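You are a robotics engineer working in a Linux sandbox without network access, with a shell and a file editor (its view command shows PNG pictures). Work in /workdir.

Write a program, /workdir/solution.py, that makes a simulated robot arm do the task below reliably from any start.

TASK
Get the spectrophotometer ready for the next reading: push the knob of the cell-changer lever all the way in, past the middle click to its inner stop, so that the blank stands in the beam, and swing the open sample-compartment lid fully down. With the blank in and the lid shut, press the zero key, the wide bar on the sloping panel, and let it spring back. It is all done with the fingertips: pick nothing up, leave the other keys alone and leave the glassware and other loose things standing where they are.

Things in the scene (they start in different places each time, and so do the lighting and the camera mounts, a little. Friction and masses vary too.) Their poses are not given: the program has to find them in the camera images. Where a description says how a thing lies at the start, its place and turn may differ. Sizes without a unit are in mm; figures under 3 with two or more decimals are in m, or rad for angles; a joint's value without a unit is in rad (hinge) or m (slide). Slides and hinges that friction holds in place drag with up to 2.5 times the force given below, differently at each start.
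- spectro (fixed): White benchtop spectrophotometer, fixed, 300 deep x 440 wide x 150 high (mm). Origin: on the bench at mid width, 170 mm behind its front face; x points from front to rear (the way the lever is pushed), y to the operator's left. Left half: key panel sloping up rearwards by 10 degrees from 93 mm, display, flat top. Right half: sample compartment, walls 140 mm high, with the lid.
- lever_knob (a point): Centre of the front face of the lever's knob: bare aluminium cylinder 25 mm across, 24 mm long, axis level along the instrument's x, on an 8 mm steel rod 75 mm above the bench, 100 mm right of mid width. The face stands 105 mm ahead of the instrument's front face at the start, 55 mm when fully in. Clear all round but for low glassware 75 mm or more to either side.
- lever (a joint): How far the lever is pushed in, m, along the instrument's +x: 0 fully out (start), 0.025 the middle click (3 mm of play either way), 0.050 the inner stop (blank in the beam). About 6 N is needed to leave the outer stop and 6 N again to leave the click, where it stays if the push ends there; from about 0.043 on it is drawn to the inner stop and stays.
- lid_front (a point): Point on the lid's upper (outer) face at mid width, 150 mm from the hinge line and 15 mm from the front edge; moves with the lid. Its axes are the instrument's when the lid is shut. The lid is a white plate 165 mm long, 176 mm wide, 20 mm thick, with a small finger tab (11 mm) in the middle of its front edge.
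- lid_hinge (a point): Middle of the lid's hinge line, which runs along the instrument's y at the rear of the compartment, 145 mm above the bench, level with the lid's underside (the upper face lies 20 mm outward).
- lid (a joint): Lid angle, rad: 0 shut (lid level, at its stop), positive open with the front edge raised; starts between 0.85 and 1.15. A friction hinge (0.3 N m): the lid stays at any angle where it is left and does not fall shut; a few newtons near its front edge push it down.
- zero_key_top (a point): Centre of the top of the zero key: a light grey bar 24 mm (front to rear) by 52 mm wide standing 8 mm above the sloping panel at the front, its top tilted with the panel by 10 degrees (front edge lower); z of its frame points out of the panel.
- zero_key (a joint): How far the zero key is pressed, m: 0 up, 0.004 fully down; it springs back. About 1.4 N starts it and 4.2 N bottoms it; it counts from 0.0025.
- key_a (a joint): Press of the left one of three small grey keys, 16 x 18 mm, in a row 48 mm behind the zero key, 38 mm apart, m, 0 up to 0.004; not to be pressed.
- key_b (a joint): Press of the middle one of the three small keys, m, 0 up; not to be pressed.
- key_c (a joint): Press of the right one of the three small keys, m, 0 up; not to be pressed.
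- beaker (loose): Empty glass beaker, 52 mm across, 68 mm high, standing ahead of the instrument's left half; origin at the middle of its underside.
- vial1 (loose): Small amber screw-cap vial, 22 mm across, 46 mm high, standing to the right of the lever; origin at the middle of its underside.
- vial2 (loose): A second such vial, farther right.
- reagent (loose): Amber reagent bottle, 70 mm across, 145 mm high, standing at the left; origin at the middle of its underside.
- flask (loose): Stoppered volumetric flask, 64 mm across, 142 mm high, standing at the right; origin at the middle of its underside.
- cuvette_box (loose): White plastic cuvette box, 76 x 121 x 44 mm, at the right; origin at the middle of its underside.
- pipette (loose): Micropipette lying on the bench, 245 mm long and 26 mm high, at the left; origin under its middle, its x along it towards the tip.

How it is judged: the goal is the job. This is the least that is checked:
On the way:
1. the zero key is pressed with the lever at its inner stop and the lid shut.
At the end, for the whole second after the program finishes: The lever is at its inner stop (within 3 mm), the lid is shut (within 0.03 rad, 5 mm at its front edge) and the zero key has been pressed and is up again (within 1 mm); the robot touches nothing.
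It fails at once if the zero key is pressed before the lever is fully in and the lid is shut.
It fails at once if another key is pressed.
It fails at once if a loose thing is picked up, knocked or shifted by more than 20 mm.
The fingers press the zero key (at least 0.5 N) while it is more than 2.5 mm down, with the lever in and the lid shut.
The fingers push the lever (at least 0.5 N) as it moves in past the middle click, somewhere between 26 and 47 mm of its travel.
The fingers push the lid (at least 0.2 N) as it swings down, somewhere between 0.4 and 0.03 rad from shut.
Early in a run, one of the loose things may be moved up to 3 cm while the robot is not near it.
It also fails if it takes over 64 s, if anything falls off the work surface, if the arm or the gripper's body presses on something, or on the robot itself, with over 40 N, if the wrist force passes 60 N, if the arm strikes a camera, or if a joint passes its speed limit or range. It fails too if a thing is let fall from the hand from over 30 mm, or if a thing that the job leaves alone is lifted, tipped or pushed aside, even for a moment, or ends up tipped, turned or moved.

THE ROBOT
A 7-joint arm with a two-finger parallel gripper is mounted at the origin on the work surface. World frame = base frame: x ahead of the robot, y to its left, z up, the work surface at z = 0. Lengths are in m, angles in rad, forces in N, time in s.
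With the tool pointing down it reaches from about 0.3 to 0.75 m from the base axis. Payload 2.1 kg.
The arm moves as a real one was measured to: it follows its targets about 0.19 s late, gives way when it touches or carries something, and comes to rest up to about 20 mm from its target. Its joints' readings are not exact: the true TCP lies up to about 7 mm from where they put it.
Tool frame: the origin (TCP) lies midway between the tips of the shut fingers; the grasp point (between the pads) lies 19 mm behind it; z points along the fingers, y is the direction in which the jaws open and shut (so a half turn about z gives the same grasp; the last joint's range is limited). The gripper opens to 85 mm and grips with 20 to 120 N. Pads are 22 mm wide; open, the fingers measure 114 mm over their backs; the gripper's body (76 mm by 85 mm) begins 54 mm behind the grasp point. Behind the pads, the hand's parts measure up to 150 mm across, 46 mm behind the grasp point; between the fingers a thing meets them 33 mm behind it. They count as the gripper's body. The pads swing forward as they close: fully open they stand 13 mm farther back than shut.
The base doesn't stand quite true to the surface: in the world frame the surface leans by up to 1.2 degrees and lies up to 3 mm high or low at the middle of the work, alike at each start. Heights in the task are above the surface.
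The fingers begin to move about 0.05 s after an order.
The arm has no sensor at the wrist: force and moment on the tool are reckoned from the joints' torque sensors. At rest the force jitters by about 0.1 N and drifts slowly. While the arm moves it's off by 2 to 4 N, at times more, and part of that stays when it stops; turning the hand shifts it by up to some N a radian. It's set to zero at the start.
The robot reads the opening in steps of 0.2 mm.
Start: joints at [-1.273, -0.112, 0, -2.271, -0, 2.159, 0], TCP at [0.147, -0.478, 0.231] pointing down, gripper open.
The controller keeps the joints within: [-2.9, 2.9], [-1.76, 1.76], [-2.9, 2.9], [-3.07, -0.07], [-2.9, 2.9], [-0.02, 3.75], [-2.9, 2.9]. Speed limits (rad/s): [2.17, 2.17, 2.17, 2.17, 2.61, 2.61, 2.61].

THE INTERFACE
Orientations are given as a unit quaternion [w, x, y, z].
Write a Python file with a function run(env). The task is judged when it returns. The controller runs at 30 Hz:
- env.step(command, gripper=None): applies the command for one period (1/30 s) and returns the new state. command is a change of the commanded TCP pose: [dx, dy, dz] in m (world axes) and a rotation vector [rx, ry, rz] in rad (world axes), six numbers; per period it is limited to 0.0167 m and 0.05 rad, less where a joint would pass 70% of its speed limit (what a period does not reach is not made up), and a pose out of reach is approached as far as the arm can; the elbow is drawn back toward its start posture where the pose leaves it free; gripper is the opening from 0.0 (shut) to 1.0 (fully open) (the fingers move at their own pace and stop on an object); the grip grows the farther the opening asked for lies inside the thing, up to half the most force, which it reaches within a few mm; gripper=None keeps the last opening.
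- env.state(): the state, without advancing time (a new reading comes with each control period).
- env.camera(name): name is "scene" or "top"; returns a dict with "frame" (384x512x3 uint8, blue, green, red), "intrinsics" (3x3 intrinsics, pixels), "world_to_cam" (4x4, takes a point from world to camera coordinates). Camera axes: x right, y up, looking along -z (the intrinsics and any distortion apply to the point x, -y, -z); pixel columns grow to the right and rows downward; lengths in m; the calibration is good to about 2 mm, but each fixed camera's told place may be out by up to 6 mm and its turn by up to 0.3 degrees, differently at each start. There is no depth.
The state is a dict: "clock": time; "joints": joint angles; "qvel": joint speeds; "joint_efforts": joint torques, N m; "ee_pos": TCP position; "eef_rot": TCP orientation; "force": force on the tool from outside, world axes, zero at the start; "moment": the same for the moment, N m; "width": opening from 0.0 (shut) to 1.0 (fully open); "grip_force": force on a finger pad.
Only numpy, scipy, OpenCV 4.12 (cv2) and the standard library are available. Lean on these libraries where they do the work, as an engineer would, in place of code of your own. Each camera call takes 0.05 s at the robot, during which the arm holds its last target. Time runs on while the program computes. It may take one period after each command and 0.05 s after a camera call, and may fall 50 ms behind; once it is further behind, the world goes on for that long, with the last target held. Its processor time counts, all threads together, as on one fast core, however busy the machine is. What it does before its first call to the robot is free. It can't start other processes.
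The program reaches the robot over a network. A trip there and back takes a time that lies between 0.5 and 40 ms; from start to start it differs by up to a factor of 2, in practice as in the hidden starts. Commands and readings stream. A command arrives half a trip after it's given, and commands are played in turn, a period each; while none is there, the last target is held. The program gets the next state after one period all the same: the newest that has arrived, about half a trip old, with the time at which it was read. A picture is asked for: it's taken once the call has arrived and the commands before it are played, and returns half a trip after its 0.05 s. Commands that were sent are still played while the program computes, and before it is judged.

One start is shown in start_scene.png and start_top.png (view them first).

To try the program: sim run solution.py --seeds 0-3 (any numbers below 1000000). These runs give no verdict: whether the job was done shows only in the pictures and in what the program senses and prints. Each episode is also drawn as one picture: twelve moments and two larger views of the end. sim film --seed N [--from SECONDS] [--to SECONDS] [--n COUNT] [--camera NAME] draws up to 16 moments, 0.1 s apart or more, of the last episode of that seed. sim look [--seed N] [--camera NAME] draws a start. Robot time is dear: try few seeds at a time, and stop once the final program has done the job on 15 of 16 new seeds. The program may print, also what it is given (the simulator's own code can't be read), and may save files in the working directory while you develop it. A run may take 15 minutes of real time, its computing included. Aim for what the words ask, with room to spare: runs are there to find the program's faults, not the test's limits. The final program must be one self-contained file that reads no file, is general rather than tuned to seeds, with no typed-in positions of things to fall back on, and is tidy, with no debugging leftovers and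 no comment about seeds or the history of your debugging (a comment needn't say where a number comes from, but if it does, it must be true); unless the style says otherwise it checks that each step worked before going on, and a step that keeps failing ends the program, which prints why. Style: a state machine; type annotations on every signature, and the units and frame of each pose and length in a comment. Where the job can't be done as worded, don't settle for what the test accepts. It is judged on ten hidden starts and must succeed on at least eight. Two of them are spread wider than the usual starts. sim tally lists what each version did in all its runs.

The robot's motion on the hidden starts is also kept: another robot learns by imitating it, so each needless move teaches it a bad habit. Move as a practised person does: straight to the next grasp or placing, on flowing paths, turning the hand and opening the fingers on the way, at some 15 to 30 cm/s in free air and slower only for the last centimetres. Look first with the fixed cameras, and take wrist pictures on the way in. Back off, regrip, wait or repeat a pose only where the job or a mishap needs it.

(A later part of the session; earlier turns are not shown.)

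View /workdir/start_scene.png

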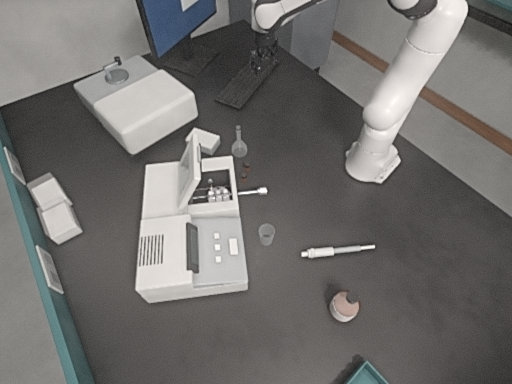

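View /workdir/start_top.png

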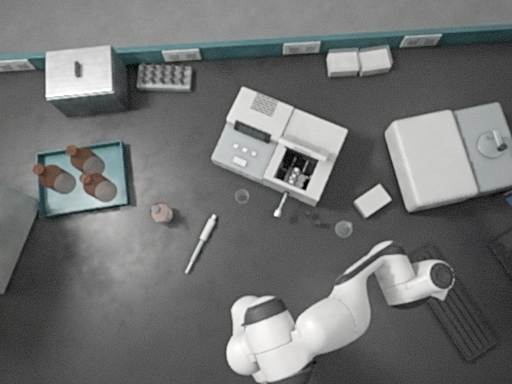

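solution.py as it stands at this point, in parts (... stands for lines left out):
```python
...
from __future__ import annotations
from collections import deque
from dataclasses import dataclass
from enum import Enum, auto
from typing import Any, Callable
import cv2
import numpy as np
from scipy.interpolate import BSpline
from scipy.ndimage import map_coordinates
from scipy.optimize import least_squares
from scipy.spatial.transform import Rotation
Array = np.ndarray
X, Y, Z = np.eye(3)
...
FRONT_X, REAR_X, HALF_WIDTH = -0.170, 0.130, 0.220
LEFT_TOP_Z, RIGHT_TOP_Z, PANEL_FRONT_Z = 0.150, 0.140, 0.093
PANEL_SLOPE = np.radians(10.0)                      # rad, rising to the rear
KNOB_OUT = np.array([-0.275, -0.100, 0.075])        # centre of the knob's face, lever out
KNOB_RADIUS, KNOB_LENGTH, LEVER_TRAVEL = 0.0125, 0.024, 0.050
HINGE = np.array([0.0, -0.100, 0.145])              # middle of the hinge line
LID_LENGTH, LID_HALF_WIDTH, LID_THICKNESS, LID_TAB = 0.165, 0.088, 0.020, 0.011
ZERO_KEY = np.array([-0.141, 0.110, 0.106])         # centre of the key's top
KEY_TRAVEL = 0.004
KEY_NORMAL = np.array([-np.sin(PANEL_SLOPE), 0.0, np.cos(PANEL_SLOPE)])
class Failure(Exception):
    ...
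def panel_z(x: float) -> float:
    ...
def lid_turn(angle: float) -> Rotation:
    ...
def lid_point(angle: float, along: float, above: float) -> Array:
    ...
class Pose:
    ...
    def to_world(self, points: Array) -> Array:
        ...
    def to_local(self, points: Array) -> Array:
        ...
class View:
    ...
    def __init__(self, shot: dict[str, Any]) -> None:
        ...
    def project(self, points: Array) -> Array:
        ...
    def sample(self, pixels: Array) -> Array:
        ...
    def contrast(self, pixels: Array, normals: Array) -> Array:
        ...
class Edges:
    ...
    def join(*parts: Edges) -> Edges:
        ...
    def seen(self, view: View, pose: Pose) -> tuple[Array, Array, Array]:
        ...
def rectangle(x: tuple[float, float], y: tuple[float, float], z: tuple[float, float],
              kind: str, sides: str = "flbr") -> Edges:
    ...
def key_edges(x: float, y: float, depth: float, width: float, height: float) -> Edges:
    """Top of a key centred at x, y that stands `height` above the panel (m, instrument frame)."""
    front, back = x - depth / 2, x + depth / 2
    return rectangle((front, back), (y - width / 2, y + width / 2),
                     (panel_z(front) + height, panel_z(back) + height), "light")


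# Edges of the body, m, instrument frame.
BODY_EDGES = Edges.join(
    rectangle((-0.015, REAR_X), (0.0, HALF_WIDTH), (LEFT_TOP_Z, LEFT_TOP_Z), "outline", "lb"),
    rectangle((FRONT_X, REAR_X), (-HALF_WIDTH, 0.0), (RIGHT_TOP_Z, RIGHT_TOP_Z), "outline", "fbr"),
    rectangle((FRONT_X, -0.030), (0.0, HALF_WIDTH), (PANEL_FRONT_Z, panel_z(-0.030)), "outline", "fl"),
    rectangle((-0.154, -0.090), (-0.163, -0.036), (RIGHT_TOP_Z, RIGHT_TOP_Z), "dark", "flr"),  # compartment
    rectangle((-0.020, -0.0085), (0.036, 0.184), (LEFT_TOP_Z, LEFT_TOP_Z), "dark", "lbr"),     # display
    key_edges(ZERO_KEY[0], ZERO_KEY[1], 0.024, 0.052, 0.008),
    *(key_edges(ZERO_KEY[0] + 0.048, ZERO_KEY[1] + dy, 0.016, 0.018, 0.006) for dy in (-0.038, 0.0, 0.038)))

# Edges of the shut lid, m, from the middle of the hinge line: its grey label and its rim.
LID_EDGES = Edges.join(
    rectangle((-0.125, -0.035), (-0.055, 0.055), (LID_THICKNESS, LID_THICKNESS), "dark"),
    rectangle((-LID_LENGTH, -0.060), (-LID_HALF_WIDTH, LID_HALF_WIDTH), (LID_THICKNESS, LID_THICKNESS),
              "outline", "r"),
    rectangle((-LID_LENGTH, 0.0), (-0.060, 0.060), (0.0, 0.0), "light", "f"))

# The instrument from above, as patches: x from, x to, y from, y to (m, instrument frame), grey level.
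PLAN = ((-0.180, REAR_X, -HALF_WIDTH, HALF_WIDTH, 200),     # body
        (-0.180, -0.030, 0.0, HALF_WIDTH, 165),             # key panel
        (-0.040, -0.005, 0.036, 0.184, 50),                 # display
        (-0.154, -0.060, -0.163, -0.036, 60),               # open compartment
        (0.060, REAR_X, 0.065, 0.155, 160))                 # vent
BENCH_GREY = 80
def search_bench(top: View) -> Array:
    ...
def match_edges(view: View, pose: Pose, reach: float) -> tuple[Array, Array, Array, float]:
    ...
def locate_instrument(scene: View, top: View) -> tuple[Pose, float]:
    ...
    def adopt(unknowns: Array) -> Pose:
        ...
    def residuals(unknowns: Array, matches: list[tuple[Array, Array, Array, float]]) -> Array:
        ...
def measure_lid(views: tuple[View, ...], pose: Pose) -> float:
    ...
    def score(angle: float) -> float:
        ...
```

```bash
cd /workdir; sed -i 's/rectangle((-0.125, -0.035), (-0.055/rectangle((-0.125, -0.028), (-0.055/' solution.py; cp solution.py part_vision.py; cat > part_motion.py <<'E'


# ---------------------------------------------------------------- motion
PERIOD = 1.0 / 30.0         # s
LAG_PERIODS = 7             # the readings trail the commands by about this many periods
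CRUISE_SPEED = 0.28         # m/s
ACCELERATION = 0.7          # m/s^2, along a path and across it
TRIM_RATE = 2.5             # 1/s, how fast the arm's standing error is taken out
TRIM_LIMIT = 0.030          # m


def spline(*controls: Array) -> Array:
    """Dense points (m) on the smooth curve from the first control point to the last."""
    degree = min(3, len(controls) - 1)
    knots = np.r_[np.zeros(degree), np.linspace(0.0, 1.0, len(controls) - degree + 1), np.ones(degree)]
    return BSpline(knots, np.array(controls), degree)(np.linspace(0.0, 1.0, 200))


def pace(path: Array, speed: float, first_speed: float, last_speed: float) -> Array:
    """Points (m) along a dense path, one a period, within `speed` (m/s) and the acceleration limit."""
    steps = np.linalg.norm(np.diff(path, axis=0), axis=1) + 1e-9
    headings = np.diff(path, axis=0) / steps[:, None]
    curvature = np.linalg.norm(np.diff(headings, axis=0), axis=1) / steps[1:] + 1e-9
    squared = np.r_[first_speed ** 2, np.minimum(speed ** 2, ACCELERATION / curvature), last_speed ** 2]
    gain = 2.0 * ACCELERATION * np.r_[0.0, np.cumsum(steps)]
    speeds = np.sqrt(np.min(squared + np.abs(gain[:, None] - gain), axis=1))
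    times = np.r_[0.0, np.cumsum(2.0 * steps / (speeds[:-1] + speeds[1:]))]
    ticks = np.linspace(0.0, times[-1], int(np.ceil(times[-1] / PERIOD)) + 1)[1:]
    return np.column_stack([np.interp(ticks, times, column) for column in path.T])


class Arm:
    """Steers the shut fingertips in the instrument frame, trimming out the arm's standing error."""

    def __init__(self, env: Any, frame: Pose) -> None:
        self.env, self.frame = env, frame
        self.read(env.state())
        self.target, self.target_turn = self.tip, self.turn     # as last commanded
        self.goal, self.goal_turn = self.tip, self.turn         # where the tool is meant to be
        self.trim, self.trim_turn = np.zeros(3), np.zeros(3)    # m and rad, added to the goal
        self.goals = deque([(self.goal, self.goal_turn)] * LAG_PERIODS, maxlen=LAG_PERIODS)

    def read(self, state: dict[str, Any]) -> None:
        """Take in a state: TCP (m), its turn and the force on it (N), all in the instrument frame."""
        self.tip = self.frame.to_local(np.asarray(state["ee_pos"]))
        self.turn = self.frame.turn.inv() * Rotation.from_quat(state["eef_rot"], scalar_first=True)
        self.force = self.frame.turn.inv().apply(state["force"])

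    def step(self, goal: Array, goal_turn: Rotation, pushing: Array | None = None) -> None:
        """Head for a TCP pose (m, instrument frame) for one period.

        Along `pushing`, a unit vector, the arm is left to give way.
        """
        due, due_turn = self.goals[0]
        error = due - self.tip
        if pushing is not None:
            error -= pushing * (error @ pushing)
        self.trim = np.clip(self.trim + TRIM_RATE * PERIOD * error, -TRIM_LIMIT, TRIM_LIMIT)
        self.trim_turn = np.clip(self.trim_turn + TRIM_RATE * PERIOD * (due_turn * self.turn.inv()).as_rotvec(),
                                 -0.1, 0.1)
        self.goal, self.goal_turn = goal, goal_turn
        self.goals.append((goal, goal_turn))
        move = goal + self.trim - self.target
        spin = (Rotation.from_rotvec(self.trim_turn) * goal_turn * self.target_turn.inv()).as_rotvec()
        move *= min(1.0, 0.016 / (np.linalg.norm(move) + 1e-12))
        spin *= min(1.0, 0.045 / (np.linalg.norm(spin) + 1e-12))
        self.target, self.target_turn = self.target + move, Rotation.from_rotvec(spin) * self.target_turn
        self.read(self.env.step(self.frame.turn.apply([move, spin]).ravel(), gripper=0.0))

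    def travel(self, controls: list[Array], last_speed: float) -> None:
        """Flow through free air along control points (m, instrument frame), turning the hand on the way."""
        points = pace(spline(self.goal, *controls), CRUISE_SPEED, 0.0, last_speed)
        start_turn = self.goal_turn
        swing = (HAND_TURN * start_turn.inv()).as_rotvec()
        for point, phase in zip(points, np.minimum(1.0, np.linspace(0.0, 1.25, len(points)))):
            self.step(point, Rotation.from_rotvec(swing * phase ** 2 * (3.0 - 2.0 * phase)) * start_turn)

    def push(self, points: Array, force: float) -> bool:
        base = self.force
        for point in points:
            d = point - self.goal
            d /= np.linalg.norm(d)
            self.step(point, HAND_TURN, d)
            if (base - self.force) @ d > force:
                return True
        return False


HAND_TURN = Rotation.from_matrix(np.column_stack([np.cross(-Y, -KEY_NORMAL), -Y, -KEY_NORMAL]))
PAD = 0.011 * HAND_TURN.apply(X)


def run(env: Any) -> None:
    scene, top = View(env.camera("scene")), View(env.camera("top"))
    pose, share = locate_instrument(scene, top)
    angle = measure_lid((scene, top), pose)
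    print(pose.origin, pose.turn.as_euler("zyx"), share, angle)
    arm = Arm(env, pose)
    env.arm = arm
    touch = KNOB_OUT - PAD - 0.012 * Z
    ready = touch - 0.022 * X
    env.mark("travel")
    arm.travel([np.r_[(arm.tip[:2] + ready[:2] - [0.04, 0]) / 2, 0.23], np.r_[ready[:2] - [0.04, 0], 0.21],
                ready - 0.035 * X, ready], 0.07)
    env.mark("lever")
    print(arm.push(pace(spline(ready, touch + 0.085 * X), 0.06, 0.06, 0.0), 22.0), arm.tip - touch)
    env.mark("travel")
    def on_lid(a: float) -> Array:
        return lid_point(a, 0.140, LID_THICKNESS) + PAD
    ready = on_lid(angle + 0.15)
    normal = lid_turn(angle + 0.15).apply(Z)
    edge = lid_point(angle, LID_LENGTH + LID_TAB, 0.01)
    arm.travel([arm.tip - 0.04 * X, arm.tip - 0.03 * X + 0.1 * Z, edge - 0.06 * X + 0.045 * Z, ready + 0.03 * normal + 0.055 * Z, ready + 0.02 * normal, ready], 0.08)
    env.mark("lid")
    print(arm.push(pace(np.array([on_lid(a) for a in np.linspace(angle + 0.15, -0.2, 200)]), 0.10, 0.08, 0.0), 14.0), arm.tip - on_lid(0))
    env.mark("travel")
    ready = ZERO_KEY + 0.025 * KEY_NORMAL
    arm.travel([arm.tip + 0.04 * Z, ready + 0.075 * KEY_NORMAL, ready], 0.0)
    env.mark("look")
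    env.camera("top"); env.camera("scene")
    env.mark("key")
    print(arm.push(pace(spline(ready, ZERO_KEY - 0.03 * KEY_NORMAL), 0.04, 0.0, 0.0), 10.0), arm.tip - ZERO_KEY)
    env.mark("travel")
    arm.travel([ZERO_KEY + 0.06 * KEY_NORMAL], 0.0)
    for _ in range(20):
        arm.step(arm.goal, HAND_TURN)
    env.camera("top"); env.camera("scene")
E
cat > wrap.py <<'E'


_run = run
class _Env:
    def __init__(s, env): s.e=env; s.log=[]; s.shots=[]; s.label=''; s.arm=None
    def mark(s,l): s.label=l
    def state(s): return s.e.state()
    def camera(s,n):
        c=s.e.camera(n); s.shots.append((n,len(s.log),c)); return c
    def step(s,c,gripper=None):
        import sys
        f=sys._getframe(1); a=f.f_locals['self']; s.arm=a; names=[]
        while f: names.append(f.f_code.co_name); f=f.f_back
        st=s.e.step(c,gripper=gripper)
        s.log.append(dict(st,cmd=np.array(c),label=s.label or '/'.join(names[1:3]),goal=a.goal.copy(),target=a.target.copy(),trim=a.trim.copy(),trim_turn=a.trim_turn.copy(),gturn=a.goal_turn.as_quat())); return st
def run(env):
    import pickle
    e=_Env(env)
    try: _run(e)
    finally:
        fn='/workdir/data/log_%d.pkl'%e.shots[0][2]['frame'].astype(int).sum()
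        pickle.dump(dict(log=e.log,shots=e.shots,origin=e.arm and e.arm.frame.origin,turn=e.arm and e.arm.frame.turn.as_quat()),open(fn,'wb')); print(fn)
E
cat > go.sh <<'E'
#!/bin/bash
# usage: go.sh program seeds
cat $1 wrap.py > dev.py; sim run dev.py --seeds $2 | tee run.log
python3 - <<'P'
import re,os
for s,f in re.findall(r'seed (\d+):.*?(/workdir/data/log_\d+.pkl)',open('run.log').read(),re.S): os.rename(f,f'data/r{s}.pkl')
P
E
chmod +x go.sh
cat > show.py <<'E'
import pickle,sys,numpy as np
from scipy.spatial.transform import Rotation as R
np.set_printoptions(precision=1,suppress=True,linewidth=200,formatter={'float':lambda x:'%6.1f'%x})
d=pickle.load(open(f'data/r{sys.argv[1]}.pkl','rb')); T=R.from_quat(d['turn']); k=int(sys.argv[2]) if len(sys.argv)>2 else 2
for i,l in enumerate(d['log']):
    if i%k: continue
    tip=T.inv().apply(l['ee_pos']-d['origin']); e=(T.inv()*R.from_quat(l['eef_rot'],scalar_first=True)*R.from_quat(l['gturn']).inv()).as_rotvec()
    print(i,'%.2f'%l['clock'],l['label'][:18],'g',l['goal']*1e3,'p',tip*1e3,'trim',l['trim']*1e3,'F',T.inv().apply(l['force']),'rot',np.degrees(e))
E
cat part_vision.py part_motion.py > t1.py; ./go.sh t1.py 0; python3 show.py 0 2; ls pics
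```

```text
seed 0: ran (14.27 s)
  peaks (forces smoothed over 0.04 s; joint_speed as a share of its limit): {'wrist_N': 16.58, 'joint_speed': 0.6}
  printed:
    [ 0.70179502 -0.00859844  0.00574025] [ 0.0783844  -0.00156075 -0.00255008] 0.9239130434782609 1.08
    False [ 0.04755509 -0.00012938 -0.00368689]
    False [-0.00152202  0.0022208   0.01808286]
    True [ 0.00162065  0.0005893  -0.00265562]
    /workdir/data/log_65583266.pkl
seed 0 drawn, picture: /workdir/pics/film_21_0.png
1 run
0 0.17 travel g [-589.6 -420.8  221.1] p [-590.5 -422.0  221.0] trim [   0.0    0.0    0.0] F [   0.1   -0.1    0.2] rot [  -0.0    0.0    0.0]
2 0.23 travel g [-587.7 -418.4  221.2] p [-590.5 -422.0  221.0] trim [  -0.0   -0.0    0.0] F [  -0.2   -0.2   -0.1] rot [   0.0    0.0   -0.3]
4 0.30 travel g [-584.5 -414.1  221.4] p [-590.5 -422.0  220.9] trim [  -0.0   -0.0    0.0] F [  -0.5   -0.7    0.3] rot [   0.1    0.2   -1.3]
6 0.37 travel g [-579.1 -406.9  221.8] p [-590.2 -421.6  220.6] trim [  -0.0   -0.0    0.0] F [  -0.8   -0.7    0.1] rot [   0.3    0.4   -2.9]
8 0.43 travel g [-571.6 -397.0  222.3] p [-589.1 -420.5  219.8] trim [   0.1    0.2    0.1] F [  -1.3   -0.9   -0.4] rot [   0.6    0.7   -4.8]
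10 0.50 travel g [-562.3 -384.7  222.8] p [-586.3 -417.8  218.5] trim [   0.3    0.5    0.4] F [  -1.0   -1.3   -0.6] rot [   1.0    1.0   -6.7]
12 0.57 travel g [-551.4 -370.1  223.3] p [-581.5 -412.7  217.3] trim [   0.7    1.2    1.0] F [  -1.2   -0.5   -1.6] rot [   1.5    1.5   -8.3]
14 0.63 travel g [-540.2 -355.3  223.7] p [-574.3 -404.8  216.6] trim [   1.1    2.3    1.8] F [  -1.7   -0.6   -0.7] rot [   1.9    2.0   -9.8]
16 0.70 travel g [-529.0 -340.4  224.0] p [-564.1 -394.3  216.7] trim [   1.5    3.7    2.7] F [  -2.0   -1.0   -1.1] rot [   2.2    2.3  -11.0]
18 0.77 travel g [-517.8 -325.5  224.0] p [-551.7 -381.4  217.7] trim [   1.7    5.4    3.8] F [  -2.4    0.2    0.7] rot [   2.4    2.5  -12.0]
20 0.83 travel g [-506.6 -310.7  223.9] p [-538.2 -366.5  219.3] trim [   1.7    7.3    4.6] F [  -2.5   -0.1    0.8] rot [   2.5    2.6  -12.8]
22 0.90 travel g [-495.3 -295.8  223.5] p [-524.7 -350.3  221.4] trim [   1.3    9.1    5.3] F [  -1.3    0.1   -0.5] rot [   2.4    2.6  -13.4]
24 0.97 travel g [-484.1 -280.9  222.9] p [-511.9 -333.2  223.5] trim [   0.5   10.7    5.6] F [  -2.1    0.2   -0.9] rot [   2.3    2.6  -13.8]
26 1.03 travel g [-472.9 -266.1  221.9] p [-500.1 -315.7  225.3] trim [  -0.5   11.8    5.6] F [  -2.5    0.6    0.2] rot [   2.1    2.5  -14.1]
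28 1.10 travel g [-461.7 -251.3  220.5] p [-489.2 -298.1  226.4] trim [  -1.6   12.6    5.4] F [  -2.5    0.4   -0.8] rot [   1.9    2.4  -14.2]
30 1.17 travel g [-450.5 -236.5  218.7] p [-479.2 -280.8  226.8] trim [  -2.6   12.8    4.8] F [  -3.4    0.6   -0.3] rot [   1.6    2.3  -14.1]
32 1.23 travel g [-439.4 -221.8  216.2] p [-469.8 -263.8  226.3] trim [  -3.3   12.7    4.2] F [  -3.8   -0.3   -0.9] rot [   1.3    2.2  -13.9]
34 1.30 travel g [-428.3 -207.2  213.0] p [-460.6 -247.3  224.9] trim [  -3.8   12.3    3.4] F [  -4.7    0.3   -0.3] rot [   1.1    2.0  -13.5]
36 1.37 travel g [-417.3 -192.7  208.9] p [-451.5 -231.4  222.7] trim [  -3.8   11.6    2.7] F [  -4.7    0.9   -1.4] rot [   0.8    1.8  -12.9]
38 1.43 travel g [-406.5 -178.5  203.6] p [-442.1 -216.1  219.7] trim [  -3.6   10.7    2.1] F [  -5.1   -0.7   -0.4] rot [   0.6    1.5  -12.2]
40 1.50 travel g [-395.9 -164.8  196.8] p [-432.5 -201.2  215.9] trim [  -3.1    9.7    1.5] F [  -5.2    0.7   -0.8] rot [   0.4    1.2  -11.2]
42 1.57 travel g [-385.9 -151.7  188.1] p [-422.5 -186.8  211.3] trim [  -2.4    8.7    1.1] F [  -6.3   -0.6   -1.0] rot [   0.2    0.9  -10.1]
44 1.63 travel g [-376.6 -139.8  177.3] p [-412.4 -172.9  205.6] trim [  -1.5    7.7    0.7] F [  -5.3   -1.9   -0.3] rot [  -0.0    0.6   -8.8]
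46 1.70 travel g [-368.3 -129.4  164.3] p [-402.3 -159.6  199.2] trim [  -0.5    6.8    0.3] F [  -6.2   -1.9   -0.7] rot [  -0.3    0.3   -7.4]
48 1.77 travel g [-361.0 -120.7  149.5] p [-392.7 -146.8  191.8] trim [   0.6    6.0   -0.1] F [  -5.5   -1.3   -1.4] rot [  -0.5   -0.2   -5.7]
50 1.83 travel g [-354.5 -113.7  133.5] p [-383.6 -135.2  182.9] trim [   1.8    5.2   -0.8] F [  -6.2   -1.0   -0.8] rot [  -0.8   -0.7   -3.9]
52 1.90 travel g [-348.4 -108.2  116.8] p [-375.3 -124.9  172.1] trim [   3.0    4.4   -1.8] F [  -5.6   -2.5   -0.6] rot [  -1.1   -1.1   -2.0]
54 1.97 travel g [-342.2 -104.3   99.8] p [-367.9 -116.4  159.4] trim [   4.1    3.7   -3.2] F [  -5.5   -1.2   -0.9] rot [  -1.2   -1.4   -0.5]
56 2.03 travel g [-335.7 -101.8   84.7] p [-361.1 -109.6  145.2] trim [   5.3    3.0   -4.9] F [  -6.0   -1.4   -1.0] rot [  -1.2   -1.6    0.4]
58 2.10 travel g [-328.8 -100.6   73.1] p [-354.8 -104.6  129.8] trim [   6.3    2.3   -6.9] F [  -6.2   -2.0   -1.2] rot [  -1.2   -1.7    0.9]
60 2.17 travel g [-321.5 -100.1   65.7] p [-349.5 -101.0  113.5] trim [   7.4    1.7   -9.2] F [  -6.2   -1.5   -1.4] rot [  -1.1   -1.5    1.1]
62 2.23 travel g [-314.0 -100.0   61.9] p [-344.7  -98.4   97.3] trim [   8.7    1.2  -11.4] F [  -7.2   -1.3   -1.9] rot [  -0.9   -1.1    1.3]
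64 2.30 travel g [-307.8 -100.0   61.1] p [-339.3  -97.2   82.8] trim [  10.3    0.6  -13.4] F [  -6.9   -0.9   -2.2] rot [  -0.7   -0.6    1.5]
66 2.37 lever g [-303.8 -100.0   61.1] p [-332.5  -97.1   71.0] trim [  10.3    0.0  -14.9] F [  -7.1   -2.6   -3.0] rot [  -0.4   -0.1    1.7]
68 2.43 lever g [-299.9 -100.0   61.1] p [-324.6  -97.8   61.9] trim [  10.3   -0.4  -15.5] F [  -6.3   -1.9   -1.4] rot [   0.0    0.2    1.7]
70 2.50 lever g [-295.9 -100.0   61.1] p [-316.6  -98.6   55.5] trim [  10.3   -0.8  -15.3] F [  -5.7   -2.6   -2.8] rot [   0.5    0.4    1.6]
72 2.57 lever g [-291.9 -100.0   61.1] p [-309.3  -99.4   51.1] trim [  10.3   -1.0  -14.2] F [  -5.0   -2.4   -1.5] rot [   0.8    0.6    1.3]
74 2.63 lever g [-287.9 -100.0   61.1] p [-303.0 -100.1   48.6] trim [  10.3   -1.0  -12.4] F [  -5.3   -2.8   -1.9] rot [   1.0    0.6    1.1]
76 2.70 lever g [-283.9 -100.0   61.1] p [-297.3 -100.4   47.7] trim [  10.3   -1.0  -10.2] F [  -6.5   -2.6   -2.6] rot [   1.1    0.6    0.8]
78 2.77 lever g [-279.9 -100.0   61.1] p [-292.1 -100.6   48.1] trim [  10.3   -0.9   -8.0] F [  -6.0   -1.7   -1.9] rot [   1.0    0.5    0.6]
80 2.83 lever g [-276.0 -100.0   61.1] p [-287.2 -100.7   49.4] trim [  10.3   -0.8   -5.9] F [  -6.1   -2.4   -1.4] rot [   0.8    0.3    0.4]
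82 2.90 lever g [-272.0 -100.0   61.1] p [-282.6 -100.9   51.4] trim [  10.3   -0.7   -4.0] F [  -5.5   -2.3   -1.5] rot [   0.6    0.1    0.3]
84 2.97 lever g [-268.0 -100.0   61.1] p [-278.0 -100.9   53.7] trim [  10.3   -0.5   -2.5] F [  -5.9   -1.7   -1.3] rot [   0.3   -0.1    0.1]
86 3.03 lever g [-264.0 -100.0   61.1] p [-275.0 -100.8   55.2] trim [  10.3   -0.4   -1.4] F [  -8.2   -3.8   -5.3] rot [   0.1   -0.2   -0.0]
88 3.10 lever g [-260.0 -100.0   61.1] p [-274.3 -100.9   55.0] trim [  10.3   -0.2   -0.4] F [  -9.5   -1.2   -1.0] rot [  -0.0   -0.1   -0.2]
90 3.17 lever g [-256.0 -100.0   61.1] p [-273.4 -100.7   55.2] trim [  10.3   -0.1    0.6] F [ -11.5   -3.6   -2.8] rot [  -0.1    0.1   -0.3]
92 3.23 lever g [-252.0 -100.0   61.1] p [-272.9 -100.7   55.3] trim [  10.3    0.0    1.6] F [ -13.4   -3.5   -1.3] rot [  -0.1    0.4   -0.3]
94 3.30 lever g [-248.1 -100.0   61.1] p [-272.6 -100.7   55.3] trim [  10.3    0.1    2.6] F [ -15.7   -2.5   -0.3] rot [   0.0    0.7   -0.4]
96 3.37 lever g [-244.1 -100.0   61.1] p [-272.2 -100.7   55.4] trim [  10.3    0.3    3.5] F [ -17.1   -4.3   -1.4] rot [   0.1    1.0   -0.4]
98 3.43 lever g [-240.1 -100.0   61.1] p [-271.8 -100.7   55.4] trim [  10.3    0.4    4.5] F [ -20.2   -2.7    0.8] rot [   0.2    1.3   -0.4]
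100 3.50 lever g [-236.1 -100.0   61.1] p [-271.7 -100.7   55.5] trim [  10.3    0.5    5.4] F [ -21.5   -1.9    0.9] rot [   0.3    1.6   -0.4]
102 3.57 lever g [-232.1 -100.0   61.1] p [-271.2 -100.8   55.7] trim [  10.3    0.6    6.3] F [ -20.1   -1.6   -1.9] rot [   0.4    1.8   -0.4]
104 3.63 lever g [-228.1 -100.0   61.1] p [-269.6 -100.7   55.7] trim [  10.3    0.7    7.2] F [ -19.7   -2.9   -2.8] rot [   0.5    1.8   -0.3]
106 3.70 lever g [-224.2 -100.0   61.1] p [-266.5 -100.7   55.7] trim [  10.3    0.9    8.1] F [ -17.6   -3.4   -3.9] rot [   0.4    1.7   -0.3]
108 3.77 lever g [-220.2 -100.0   61.1] p [-262.2 -100.6   55.9] trim [  10.3    1.0    9.0] F [ -15.6   -5.1   -7.4] rot [   0.4    1.5   -0.2]
110 3.83 lever g [-216.2 -100.0   61.1] p [-256.5 -100.6   56.0] trim [  10.3    1.1    9.9] F [ -12.6   -4.0   -7.5] rot [   0.5    1.3   -0.1]
112 3.90 lever g [-212.2 -100.0   61.1] p [-248.8 -100.3   56.9] trim [  10.3    1.2   10.7] F [ -10.8   -4.0   -7.1] rot [   0.4    0.9   -0.0]
114 3.97 lever g [-208.2 -100.0   61.1] p [-243.6 -100.3   57.0] trim [  10.3    1.2   11.4] F [ -20.6   -0.5    3.9] rot [   0.4    0.8    0.0]
116 4.03 lever g [-204.2 -100.0   61.1] p [-241.4 -100.1   57.3] trim [  10.3    1.2   12.0] F [ -17.0   -4.0   -5.6] rot [   0.4    0.7    0.1]
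118 4.10 lever g [-201.3 -100.0   61.1] p [-239.5 -100.2   57.4] trim [  10.3    1.3   12.6] F [ -16.4   -3.9   -5.9] rot [   0.3    0.6    0.1]
120 4.17 travel g [-202.1 -100.0   61.0] p [-236.7 -100.2   57.4] trim [  12.6    1.3   13.3] F [ -16.2   -3.1   -6.3] rot [   0.2    0.6    0.1]
122 4.23 travel g [-204.8 -100.0   61.0] p [-232.9 -100.1   57.6] trim [  17.4    1.3   13.9] F [ -13.2   -5.7   -9.5] rot [   0.2    0.4    0.1]
124 4.30 travel g [-210.4 -100.0   60.9] p [-228.1 -100.0   57.9] trim [  22.2    1.3   14.5] F [ -10.4   -3.9   -8.8] rot [   0.2    0.2    0.1]
126 4.37 travel g [-219.4 -100.0   61.4] p [-225.4 -100.3   58.1] trim [  26.4    1.3   14.9] F [ -23.1    2.5    3.8] rot [   0.2    0.3    0.0]
128 4.43 travel g [-231.4 -100.1   63.1] p [-225.5 -100.1   58.2] trim [  30.0    1.3   15.4] F [ -21.2   -0.7   -0.7] rot [   0.2    0.3    0.1]
130 4.50 travel g [-243.6 -100.1   67.3] p [-225.6 -100.0   58.1] trim [  30.0    1.3   15.9] F [ -19.0   -2.3   -0.3] rot [   0.2    0.3    0.1]
132 4.57 travel g [-252.7 -100.1   73.2] p [-226.0 -100.0   58.3] trim [  30.0    1.3   16.3] F [ -11.5   -2.9   -6.6] rot [   0.1    0.3    0.1]
134 4.63 travel g [-259.1 -100.1   80.8] p [-226.2 -100.1   59.3] trim [  30.0    1.3   16.9] F [  -9.7   -1.7   -5.3] rot [   0.0    0.2    0.1]
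136 4.70 travel g [-263.1 -100.1   90.6] p [-226.5 -100.4   63.0] trim [  28.6    1.3   17.5] F [  -7.4   -1.8   -3.3] rot [  -0.1   -0.2   -0.1]
138 4.77 travel g [-264.7 -100.1  103.1] p [-226.6 -101.1   69.8] trim [  25.3    1.4   18.2] F [  -7.6   -2.1   -3.8] rot [  -0.4   -0.8   -0.2]
140 4.83 travel g [-263.4 -100.1  118.6] p [-226.9 -102.5   79.4] trim [  20.7    1.6   18.7] F [  -5.8   -2.0   -2.8] rot [  -0.8   -1.6   -0.4]
142 4.90 travel g [-259.1 -100.1  136.2] p [-228.0 -103.7   91.6] trim [  15.2    2.1   18.9] F [  -6.1   -2.3   -2.7] rot [  -1.1   -2.1   -0.4]
144 4.97 travel g [-253.0 -100.1  153.5] p [-230.1 -104.3  105.8] trim [   9.3    2.7   18.6] F [  -6.7   -2.6   -2.3] rot [  -1.1   -2.3   -0.5]
146 5.03 travel g [-245.7 -100.1  170.5] p [-232.4 -104.2  122.2] trim [   3.7    3.4   18.1] F [  -4.7   -2.8   -1.3] rot [  -1.0   -2.4   -0.5]
148 5.10 travel g [-237.7 -100.1  187.1] p [-235.0 -103.1  139.8] trim [  -1.2    4.1   17.5] F [  -7.3   -2.2   -2.0] rot [  -0.8   -2.3   -0.4]
150 5.17 travel g [-229.0 -100.1  203.3] p [-236.8 -101.3  158.1] trim [  -4.9    4.5   16.9] F [  -7.0   -3.4   -0.7] rot [  -0.6   -2.2   -0.2]
152 5.23 travel g [-219.7 -100.1  219.2] p [-237.3  -99.4  176.5] trim [  -7.3    4.6   16.0] F [  -6.1   -2.2   -2.1] rot [  -0.4   -2.1    0.1]
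154 5.30 travel g [-209.7 -100.1  234.7] p [-236.3  -98.0  194.6] trim [  -8.4    4.5   15.0] F [  -5.6   -1.4   -2.5] rot [  -0.3   -2.0    0.4]
156 5.37 travel g [-199.1 -100.1  249.7] p [-233.8  -97.4  212.0] trim [  -8.4    4.1   13.6] F [  -7.1   -1.8   -0.5] rot [  -0.2   -1.9    0.6]
158 5.43 travel g [-187.8 -100.1  264.3] p [-229.5  -97.2  228.5] trim [  -7.3    3.6   12.2] F [  -6.7   -3.4   -1.6] rot [  -0.2   -1.7    0.7]
160 5.50 travel g [-175.9 -100.0  278.4] p [-223.2  -97.3  244.1] trim [  -5.5    3.1   10.6] F [  -6.7   -2.2   -2.2] rot [  -0.2   -1.6    0.7]
162 5.57 travel g [-163.3 -100.0  291.8] p [-215.6  -97.3  259.3] trim [  -3.1    2.7    9.0] F [  -6.9   -2.9   -1.4] rot [  -0.2   -1.4    0.6]
164 5.63 travel g [-149.8 -100.0  304.3] p [-206.4  -97.1  274.2] trim [  -0.3    2.2    7.4] F [  -7.4   -1.7   -1.1] rot [  -0.2   -1.3    0.5]
166 5.70 travel g [-135.4 -100.0  315.8] p [-195.3  -96.8  288.3] trim [   2.8    1.7    5.8] F [  -6.3   -2.4   -1.8] rot [  -0.3   -1.2    0.5]
168 5.77 travel g [-119.9 -100.0  325.8] p [-182.4  -96.5  301.4] trim [   6.1    1.1    4.1] F [  -7.5   -2.1   -0.8] rot [  -0.3   -1.1    0.4]
170 5.83 travel g [-103.4 -100.0  334.0] p [-167.8  -96.2  313.2] trim [   9.2    0.5    2.6] F [  -6.2   -1.7   -1.3] rot [  -0.3   -0.9    0.3]
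172 5.90 travel g [ -86.0 -100.0  340.1] p [-151.6  -96.1  323.5] trim [  12.1   -0.1    1.1] F [  -8.2   -3.3   -0.1] rot [  -0.2   -0.7    0.3]
174 5.97 travel g [ -68.0 -100.0  344.0] p [-134.2  -96.1  332.3] trim [  14.8   -0.8   -0.1] F [  -6.8   -1.9    0.0] rot [  -0.2   -0.6    0.2]
176 6.03 travel g [ -50.0 -100.0  345.1] p [-115.6  -96.4  339.3] trim [  17.1   -1.4   -1.2] F [  -6.0   -2.0   -0.6] rot [  -0.1   -0.3    0.2]
178 6.10 travel g [ -34.0 -100.0  343.2] p [ -96.5  -96.7  343.8] trim [  19.0   -2.0   -2.0] F [  -6.4   -1.2    0.2] rot [  -0.0   -0.1    0.2]
180 6.17 travel g [ -21.2 -100.0  339.1] p [ -78.0  -97.0  344.5] trim [  20.7   -2.5   -2.5] F [  -5.5   -2.4    0.5] rot [   0.1    0.4    0.2]
182 6.23 travel g [ -11.9 -100.0  333.2] p [ -59.4  -97.3  341.7] trim [  22.4   -3.0   -2.4] F [  -6.7   -2.2   -1.1] rot [   0.3    0.9    0.2]
184 6.30 travel g [  -5.4 -100.0  325.8] p [ -40.2  -98.1  337.7] trim [  23.9   -3.4   -1.7] F [  -6.5   -1.9   -0.8] rot [   0.4    1.0    0.2]
186 6.37 travel g [  -1.7 -100.0  317.1] p [ -22.2  -99.2  333.0] trim [  24.7   -3.7   -0.8] F [  -4.7   -2.3   -0.7] rot [   0.5    1.0    0.1]
188 6.43 travel g [  -1.0 -100.0  307.8] p [  -7.4 -100.2  326.7] trim [  24.6   -3.8    0.3] F [  -4.6   -2.2   -0.9] rot [   0.5    0.9    0.1]
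190 6.50 travel g [  -3.2 -100.0  298.8] p [   3.7 -101.1  318.8] trim [  23.7   -3.7    1.4] F [  -5.6   -2.8   -0.6] rot [   0.6    0.9    0.1]
192 6.57 travel g [  -8.0 -100.0  291.5] p [   9.8 -101.6  309.5] trim [  22.0   -3.5    2.6] F [  -5.4   -2.2   -1.4] rot [   0.8    1.2    0.0]
194 6.63 travel g [ -14.3 -100.0  286.7] p [  12.5 -102.0  300.3] trim [  20.0   -3.2    3.8] F [  -5.9   -1.7   -1.9] rot [   0.9    1.5    0.0]
196 6.70 lid g [ -20.1 -100.0  284.9] p [  13.6 -102.8  292.9] trim [  18.7   -2.9    5.3] F [  -4.2   -1.6   -2.0] rot [   0.9    1.6   -0.1]
198 6.77 lid g [ -26.5 -100.0  283.3] p [  13.2 -104.0  287.3] trim [  18.4   -2.3    6.8] F [  -6.3   -2.7   -2.2] rot [   0.9    1.5   -0.2]
200 6.83 lid g [ -32.9 -100.0  281.4] p [  11.5 -105.0  283.1] trim [  17.9   -1.6    8.5] F [  -5.4   -2.3   -2.6] rot [   0.7    1.3   -0.3]
202 6.90 lid g [ -39.2 -100.0  279.2] p [   8.2 -105.5  280.9] trim [  17.2   -0.8   10.4] F [  -5.6   -2.5    0.4] rot [   0.5    1.1   -0.4]
204 6.97 lid g [ -45.4 -100.0  276.7] p [   3.6 -105.6  280.5] trim [  16.3    0.2   12.6] F [  -6.0   -2.5   -1.8] rot [   0.3    0.9   -0.5]
206 7.03 lid g [ -51.4 -100.0  273.9] p [  -2.1 -105.2  281.2] trim [  15.3    1.1   14.9] F [  -5.2   -3.1   -2.2] rot [   0.1    0.7   -0.6]
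208 7.10 lid g [ -57.3 -100.0  270.8] p [  -8.6 -104.5  282.5] trim [  14.2    1.9   16.9] F [  -6.1   -1.4   -0.9] rot [  -0.1    0.5   -0.7]
210 7.17 lid g [ -63.1 -100.0  267.5] p [ -15.8 -103.6  283.7] trim [  13.2    2.6   18.5] F [  -5.1   -1.5   -0.5] rot [  -0.3    0.4   -0.7]
212 7.23 lid g [ -68.7 -100.0  263.9] p [ -23.3 -102.8  284.3] trim [  12.4    3.2   19.8] F [  -5.0   -1.6   -1.7] rot [  -0.5    0.3   -0.8]
214 7.30 lid g [ -74.1 -100.0  260.0] p [ -30.9 -102.0  284.1] trim [  11.7    3.6   20.8] F [  -5.8   -3.6   -1.4] rot [  -0.7    0.2   -0.8]
216 7.37 lid g [ -79.3 -100.0  255.9] p [ -36.4 -101.6  283.4] trim [  11.2    3.9   21.5] F [  -2.0   -2.2   -1.3] rot [  -1.0   -0.1   -0.8]
218 7.43 lid g [ -84.3 -100.0  251.5] p [ -41.1 -101.6  281.7] trim [  10.6    4.2   22.1] F [  -1.6   -3.7   -1.3] rot [  -1.2   -0.5   -0.7]
220 7.50 lid g [ -89.1 -100.0  246.9] p [ -46.5 -101.5  279.2] trim [   9.9    4.5   22.9] F [  -1.4   -2.0   -0.2] rot [  -1.3   -0.6   -0.6]
222 7.57 lid g [ -93.7 -100.0  242.1] p [ -52.2 -101.5  276.2] trim [   9.2    4.7   23.6] F [  -2.4   -2.6   -0.3] rot [  -1.3   -0.7   -0.5]
224 7.63 lid g [ -98.1 -100.0  237.1] p [ -58.1 -101.5  272.8] trim [   8.3    5.0   24.3] F [  -2.7   -2.4   -0.7] rot [  -1.2   -0.7   -0.3]
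226 7.70 lid g [-102.2 -100.0  231.9] p [ -64.1 -101.5  268.9] trim [   7.4    5.2   25.1] F [  -2.1   -2.8   -1.2] rot [  -1.0   -0.6   -0.2]
228 7.77 lid g [-106.1 -100.0  226.5] p [ -69.8 -101.5  264.8] trim [   6.4    5.5   25.8] F [  -1.7   -2.8   -1.0] rot [  -0.9   -0.5   -0.2]
230 7.83 lid g [-109.7 -100.0  220.9] p [ -75.4 -101.5  260.4] trim [   5.3    5.7   26.5] F [  -2.2   -3.0    0.1] rot [  -0.7   -0.4   -0.1]
232 7.90 lid g [-113.1 -100.0  215.1] p [ -80.7 -101.5  255.8] trim [   4.2    6.0   27.1] F [  -2.1   -2.9   -0.4] rot [  -0.5   -0.3   -0.0]
234 7.97 lid g [-116.1 -100.0  209.2] p [ -85.8 -101.5  251.1] trim [   3.1    6.2   27.7] F [  -2.9   -4.0    0.1] rot [  -0.4   -0.2    0.0]
236 8.03 lid g [-118.9 -100.0  203.2] p [ -90.7 -101.3  246.3] trim [   1.9    6.5   28.2] F [  -2.0   -3.4   -0.1] rot [  -0.2   -0.1    0.1]
238 8.10 lid g [-121.4 -100.0  197.0] p [ -95.3 -101.2  241.4] trim [   0.7    6.7   28.7] F [  -2.1   -3.0   -0.0] rot [  -0.1   -0.0    0.1]
240 8.17 lid g [-123.6 -100.0  190.7] p [ -99.7 -101.0  236.4] trim [  -0.5    6.9   29.1] F [  -3.2   -3.8    0.2] rot [  -0.1   -0.0    0.1]
242 8.23 lid g [-125.5 -100.0  184.3] p [-104.0 -100.7  231.3] trim [  -1.7    7.0   29.5] F [  -3.6   -4.5    1.0] rot [   0.0    0.0    0.1]
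244 8.30 lid g [-127.2 -100.0  177.9] p [-108.1 -100.4  225.8] trim [  -2.8    7.1   29.8] F [  -3.1   -3.5    0.7] rot [   0.0    0.0    0.1]
246 8.37 lid g [-128.5 -100.0  171.4] p [-112.0 -100.1  220.3] trim [  -4.0    7.2   30.0] F [  -2.9   -4.2    0.1] rot [   0.1    0.0    0.1]
248 8.43 lid g [-129.5 -100.0  164.8] p [-115.6  -99.8  214.4] trim [  -5.1    7.2   30.0] F [  -3.4   -4.1    0.9] rot [   0.1    0.1    0.1]
250 8.50 lid g [-130.1 -100.0  158.2] p [-118.9  -99.5  208.5] trim [  -6.1    7.1   30.0] F [  -2.8   -2.6    0.7] rot [   0.1    0.1    0.1]
252 8.57 lid g [-130.5 -100.0  151.5] p [-122.0  -99.2  202.4] trim [  -7.1    7.0   30.0] F [  -3.2   -3.6    1.0] rot [   0.1    0.1    0.1]
254 8.63 lid g [-130.6 -100.0  144.9] p [-125.0  -98.8  196.3] trim [  -8.1    6.9   30.0] F [  -4.1   -3.5    0.5] rot [   0.1    0.0    0.1]
256 8.70 lid g [-130.4 -100.0  140.3] p [-127.9  -98.3  190.5] trim [  -8.9    6.6   30.0] F [  -3.9   -2.9    1.4] rot [   0.1    0.0    0.1]
258 8.77 lid g [-130.3 -100.0  138.7] p [-130.7  -97.8  185.0] trim [  -9.4    6.3   29.9] F [  -3.4   -3.4    0.3] rot [   0.1   -0.0    0.1]
260 8.83 travel g [-130.4  -99.9  140.3] p [-133.3  -97.2  180.1] trim [  -9.3    5.9   24.3] F [  -4.3   -2.6    0.8] rot [   0.1   -0.0    0.0]
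262 8.90 travel g [-130.4  -99.5  144.8] p [-135.5  -96.8  176.1] trim [  -8.7    5.5   18.4] F [  -4.5   -3.1    0.3] rot [   0.1    0.0    0.0]
264 8.97 travel g [-130.7  -97.8  152.2] p [-136.9  -96.6  173.1] trim [  -7.8    4.9   12.5] F [  -4.9   -3.7    1.0] rot [   0.1   -0.0    0.0]
266 9.03 travel g [-131.2  -93.3  161.8] p [-137.7  -96.5  170.7] trim [  -6.7    4.4    6.9] F [  -5.0   -3.8    0.7] rot [   0.1   -0.0    0.0]
268 9.10 travel g [-132.2  -85.7  171.3] p [-138.0  -96.4  169.4] trim [  -5.5    3.8    2.0] F [  -5.1   -3.2   -0.0] rot [   0.1    0.0    0.0]
270 9.17 travel g [-133.6  -74.8  179.7] p [-138.0  -96.3  169.4] trim [  -4.2    3.3   -1.8] F [  -6.1   -4.0    0.2] rot [   0.1    0.0    0.0]
272 9.23 travel g [-135.4  -60.2  186.7] p [-137.7  -95.4  169.5] trim [  -3.0    3.2   -4.3] F [  -7.2   -4.0   -0.8] rot [   0.1    0.0    0.1]
274 9.30 travel g [-137.5  -42.7  191.8] p [-136.7  -91.4  169.9] trim [  -2.0    3.7   -5.2] F [  -6.1   -4.2   -1.7] rot [   0.1   -0.0    0.4]
276 9.37 travel g [-139.6  -24.5  194.5] p [-135.0  -82.5  171.1] trim [  -1.4    4.8   -4.6] F [  -6.1   -4.0   -2.4] rot [   0.2   -0.1    0.6]
278 9.43 travel g [-141.6   -6.2  195.2] p [-133.1  -68.3  173.5] trim [  -1.3    6.1   -3.0] F [  -6.8   -3.6   -1.4] rot [   0.5   -0.2    0.7]
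280 9.50 travel g [-143.5   12.2  194.2] p [-131.6  -49.5  176.7] trim [  -1.8    7.4   -0.6] F [  -5.7   -2.9   -2.0] rot [   0.8   -0.3    0.7]
282 9.57 travel g [-145.2   30.4  191.5] p [-131.1  -27.8  180.4] trim [  -2.9    8.4    1.8] F [  -6.0   -2.7   -0.9] rot [   1.0   -0.4    0.8]
284 9.63 travel g [-146.7   48.3  187.2] p [-131.9   -5.2  183.9] trim [  -4.4    8.8    4.1] F [  -6.3   -2.5   -1.0] rot [   1.1   -0.4    0.9]
286 9.70 travel g [-147.9   65.6  181.0] p [-134.0   17.1  186.4] trim [  -6.0    8.4    5.8] F [  -5.3   -2.2   -1.2] rot [   1.1   -0.4    0.9]
288 9.77 travel g [-148.7   81.8  172.7] p [-137.6   38.3  187.5] trim [  -7.6    7.5    7.0] F [  -7.2   -1.7    0.1] rot [   1.0   -0.3    0.8]
290 9.83 travel g [-148.8   94.2  163.2] p [-142.5   57.7  186.5] trim [  -8.7    6.1    7.5] F [  -5.2   -1.2   -0.4] rot [   0.8    0.0    0.8]
292 9.90 travel g [-148.3  102.8  153.3] p [-148.2   74.9  183.2] trim [  -9.2    4.5    7.5] F [  -6.2   -1.1    0.0] rot [   0.6    0.5    0.6]
294 9.97 travel g [-147.3  107.6  143.9] p [-153.2   89.3  178.0] trim [  -9.0    3.0    7.0] F [  -7.0   -1.6   -1.1] rot [   0.3    0.8    0.5]
296 10.03 travel g [-146.3  109.5  136.6] p [-157.5  100.0  171.5] trim [  -8.1    1.8    6.0] F [  -6.8    0.4   -1.3] rot [  -0.0    0.9    0.3]
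298 10.10 travel g [-145.6  110.0  132.2] p [-160.4  106.7  164.0] trim [  -6.5    0.9    4.5] F [  -6.0   -0.6    0.9] rot [  -0.3    0.9    0.1]
300 10.17 travel g [-145.3  110.0  130.6] p [-161.7  109.8  155.8] trim [  -4.4    0.3    2.7] F [  -6.3   -1.1   -2.0] rot [  -0.5    0.8   -0.1]
302 10.38 key g [-145.1  110.0  129.1] p [-159.5  108.7  134.6] trim [  -2.3    0.1    3.0] F [  -6.0   -1.5   -1.7] rot [  -0.4    0.7   -0.5]
304 10.44 key g [-144.6  110.0  126.5] p [-159.0  107.7  131.3] trim [  -0.1    0.3    3.4] F [  -6.1   -1.5   -2.0] rot [  -0.4    0.7   -0.5]
306 10.51 key g [-144.2  110.0  123.9] p [-158.3  107.0  129.8] trim [   2.1    0.8    3.8] F [  -6.4   -1.3   -1.2] rot [  -0.3    0.6   -0.6]
308 10.57 key g [-143.7  110.0  121.3] p [-157.2  106.4  129.2] trim [   4.2    1.3    4.2] F [  -6.5   -2.1   -0.8] rot [  -0.3    0.5   -0.7]
310 10.64 key g [-143.2  110.0  118.6] p [-155.7  106.1  128.6] trim [   6.1    1.9    4.5] F [  -5.9   -3.1   -0.8] rot [  -0.3    0.3   -0.7]
312 10.71 key g [-142.8  110.0  116.0] p [-153.9  106.2  127.8] trim [   7.7    2.5    4.8] F [  -6.4   -2.4   -0.1] rot [  -0.3    0.1   -0.6]
314 10.78 key g [-142.3  110.0  113.4] p [-152.0  106.6  126.4] trim [   9.1    3.2    5.0] F [  -7.0   -2.0   -0.3] rot [  -0.2   -0.0   -0.6]
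316 10.84 key g [-141.8  110.0  110.8] p [-150.0  107.3  124.6] trim [  10.3    3.7    5.2] F [  -6.4   -1.8   -0.1] rot [  -0.1   -0.1   -0.5]
318 10.91 key g [-141.4  110.0  108.1] p [-148.1  108.1  122.3] trim [  11.1    4.1    5.4] F [  -5.7   -2.0   -1.4] rot [  -0.1   -0.2   -0.4]
320 10.97 key g [-140.9  110.0  105.5] p [-146.3  108.8  119.8] trim [  11.8    4.4    5.5] F [  -5.7   -2.4   -1.6] rot [  -0.0   -0.2   -0.4]
322 11.04 key g [-140.5  110.0  102.9] p [-144.6  109.5  117.1] trim [  12.2    4.6    5.6] F [  -6.2   -2.6   -1.0] rot [   0.0   -0.1   -0.3]
324 11.11 key g [-140.0  110.0  100.3] p [-143.1  110.0  114.4] trim [  12.4    4.6    5.6] F [  -7.0   -2.9   -1.8] rot [   0.1   -0.1   -0.2]
326 11.18 key g [-139.5  110.0   97.6] p [-141.9  110.4  111.7] trim [  12.5    4.6    5.6] F [  -6.7   -2.5   -1.4] rot [   0.1   -0.1   -0.2]
328 11.24 key g [-139.1  110.0   95.0] p [-140.8  110.6  109.0] trim [  12.4    4.5    5.6] F [  -6.9   -2.6   -1.7] rot [   0.1   -0.0   -0.1]
330 11.31 key g [-138.6  110.0   92.4] p [-140.0  110.6  106.4] trim [  12.3    4.5    5.6] F [  -7.7   -2.0    0.1] rot [   0.1    0.0   -0.1]
332 11.38 key g [-138.1  110.0   89.8] p [-139.6  110.6  104.3] trim [  12.1    4.3    5.6] F [  -8.7   -2.2    2.0] rot [   0.1    0.1   -0.1]
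334 11.44 key g [-137.7  110.0   87.1] p [-139.4  110.6  103.3] trim [  11.9    4.2    5.5] F [ -15.2   -2.2   10.7] rot [   0.0    0.1   -0.0]
336 11.51 travel g [-137.9  110.0   88.6] p [-139.3  110.6  103.5] trim [  12.0    4.1    4.0] F [ -14.7   -2.2    7.8] rot [  -0.0    0.1    0.0]
338 11.57 travel g [-138.7  110.0   92.8] p [-139.3  110.6  103.4] trim [  12.2    4.0    2.1] F [ -14.6   -2.4    9.2] rot [  -0.1    0.1    0.1]
340 11.64 travel g [-139.9  110.0   99.9] p [-139.4  110.6  103.4] trim [  12.4    3.9   -0.3] F [ -15.2   -2.3   10.3] rot [  -0.1    0.1    0.1]
342 11.71 travel g [-141.7  110.0  109.8] p [-139.3  110.6  103.4] trim [  12.6    3.8   -3.0] F [ -14.5   -2.2    9.4] rot [  -0.1    0.1    0.1]
344 11.78 travel g [-143.9  110.0  122.5] p [-139.3  110.6  103.6] trim [  12.9    3.7   -5.3] F [ -13.6   -2.2    6.3] rot [  -0.1    0.0    0.1]
346 11.84 travel g [-146.4  110.0  136.5] p [-139.2  110.6  103.8] trim [  12.9    3.6   -6.9] F [  -9.9   -2.4    1.5] rot [  -0.2    0.0    0.1]
348 11.91 travel g [-148.4  110.0  147.8] p [-138.8  110.6  105.2] trim [  12.7    3.5   -7.2] F [  -8.6   -1.8    0.2] rot [  -0.2   -0.1    0.1]
350 11.97 travel g [-149.9  110.0  156.2] p [-138.2  110.4  109.3] trim [  12.1    3.4   -6.1] F [  -6.8   -2.7   -3.0] rot [  -0.2   -0.3    0.1]
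352 12.04 travel g [-150.9  110.0  161.9] p [-136.7  109.8  116.5] trim [  11.0    3.4   -3.5] F [  -6.3   -1.8   -2.5] rot [  -0.4   -0.6    0.1]
354 12.11 travel g [-151.4  110.0  164.7] p [-135.8  109.0  125.8] trim [   9.3    3.5   -0.1] F [  -5.3   -1.7   -0.9] rot [  -0.5   -0.8   -0.1]
356 12.18 travel g [-151.4  110.0  165.1] p [-135.9  108.4  136.0] trim [   7.1    3.6    3.5] F [  -6.3   -2.2   -2.9] rot [  -0.5   -1.0   -0.3]
358 12.24 travel g [-151.4  110.0  165.1] p [-137.0  108.2  145.9] trim [   4.8    3.9    6.8] F [  -6.4   -1.7   -0.4] rot [  -0.5   -1.0   -0.4]
360 12.31 travel g [-151.4  110.0  165.1] p [-138.6  108.3  154.6] trim [   2.5    4.2    9.2] F [  -5.7   -1.6   -0.9] rot [  -0.6   -1.0   -0.5]
362 12.38 travel g [-151.4  110.0  165.1] p [-140.4  108.6  161.6] trim [   0.5    4.5   10.6] F [  -6.4   -2.4   -0.1] rot [  -0.5   -1.0   -0.5]
364 12.44 travel g [-151.4  110.0  165.1] p [-142.1  109.0  166.7] trim [  -1.3    4.7   10.9] F [  -5.5   -1.2   -1.3] rot [  -0.5   -0.9   -0.5]
366 12.51 travel g [-151.4  110.0  165.1] p [-143.8  109.5  170.0] trim [  -2.8    4.9   10.5] F [  -4.8   -1.7   -0.8] rot [  -0.4   -0.7   -0.4]
368 12.57 travel g [-151.4  110.0  165.1] p [-145.5  109.8  171.7] trim [  -4.0    4.9    9.6] F [  -5.6   -1.5   -0.7] rot [  -0.3   -0.5   -0.4]
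370 12.64 travel g [-151.4  110.0  165.1] p [-147.2  109.9  172.0] trim [  -4.9    5.0    8.5] F [  -6.0   -1.8   -0.9] rot [  -0.3   -0.4   -0.3]
372 12.71 travel g [-151.4  110.0  165.1] p [-148.8  110.0  171.4] trim [  -5.5    5.0    7.4] F [  -5.5   -1.9   -1.0] rot [  -0.2   -0.2   -0.2]
374 12.78 travel g [-151.4  110.0  165.1] p [-150.2  110.0  170.1] trim [  -5.9    5.0    6.3] F [  -5.0   -1.1   -1.3] rot [  -0.1   -0.0   -0.2]
all.png
alls.png
film_21_0.png
fit.png
lid.png
look_1.png
look_2.png
rect.png
z0.png
z1.png
z2.png
z3.png
```

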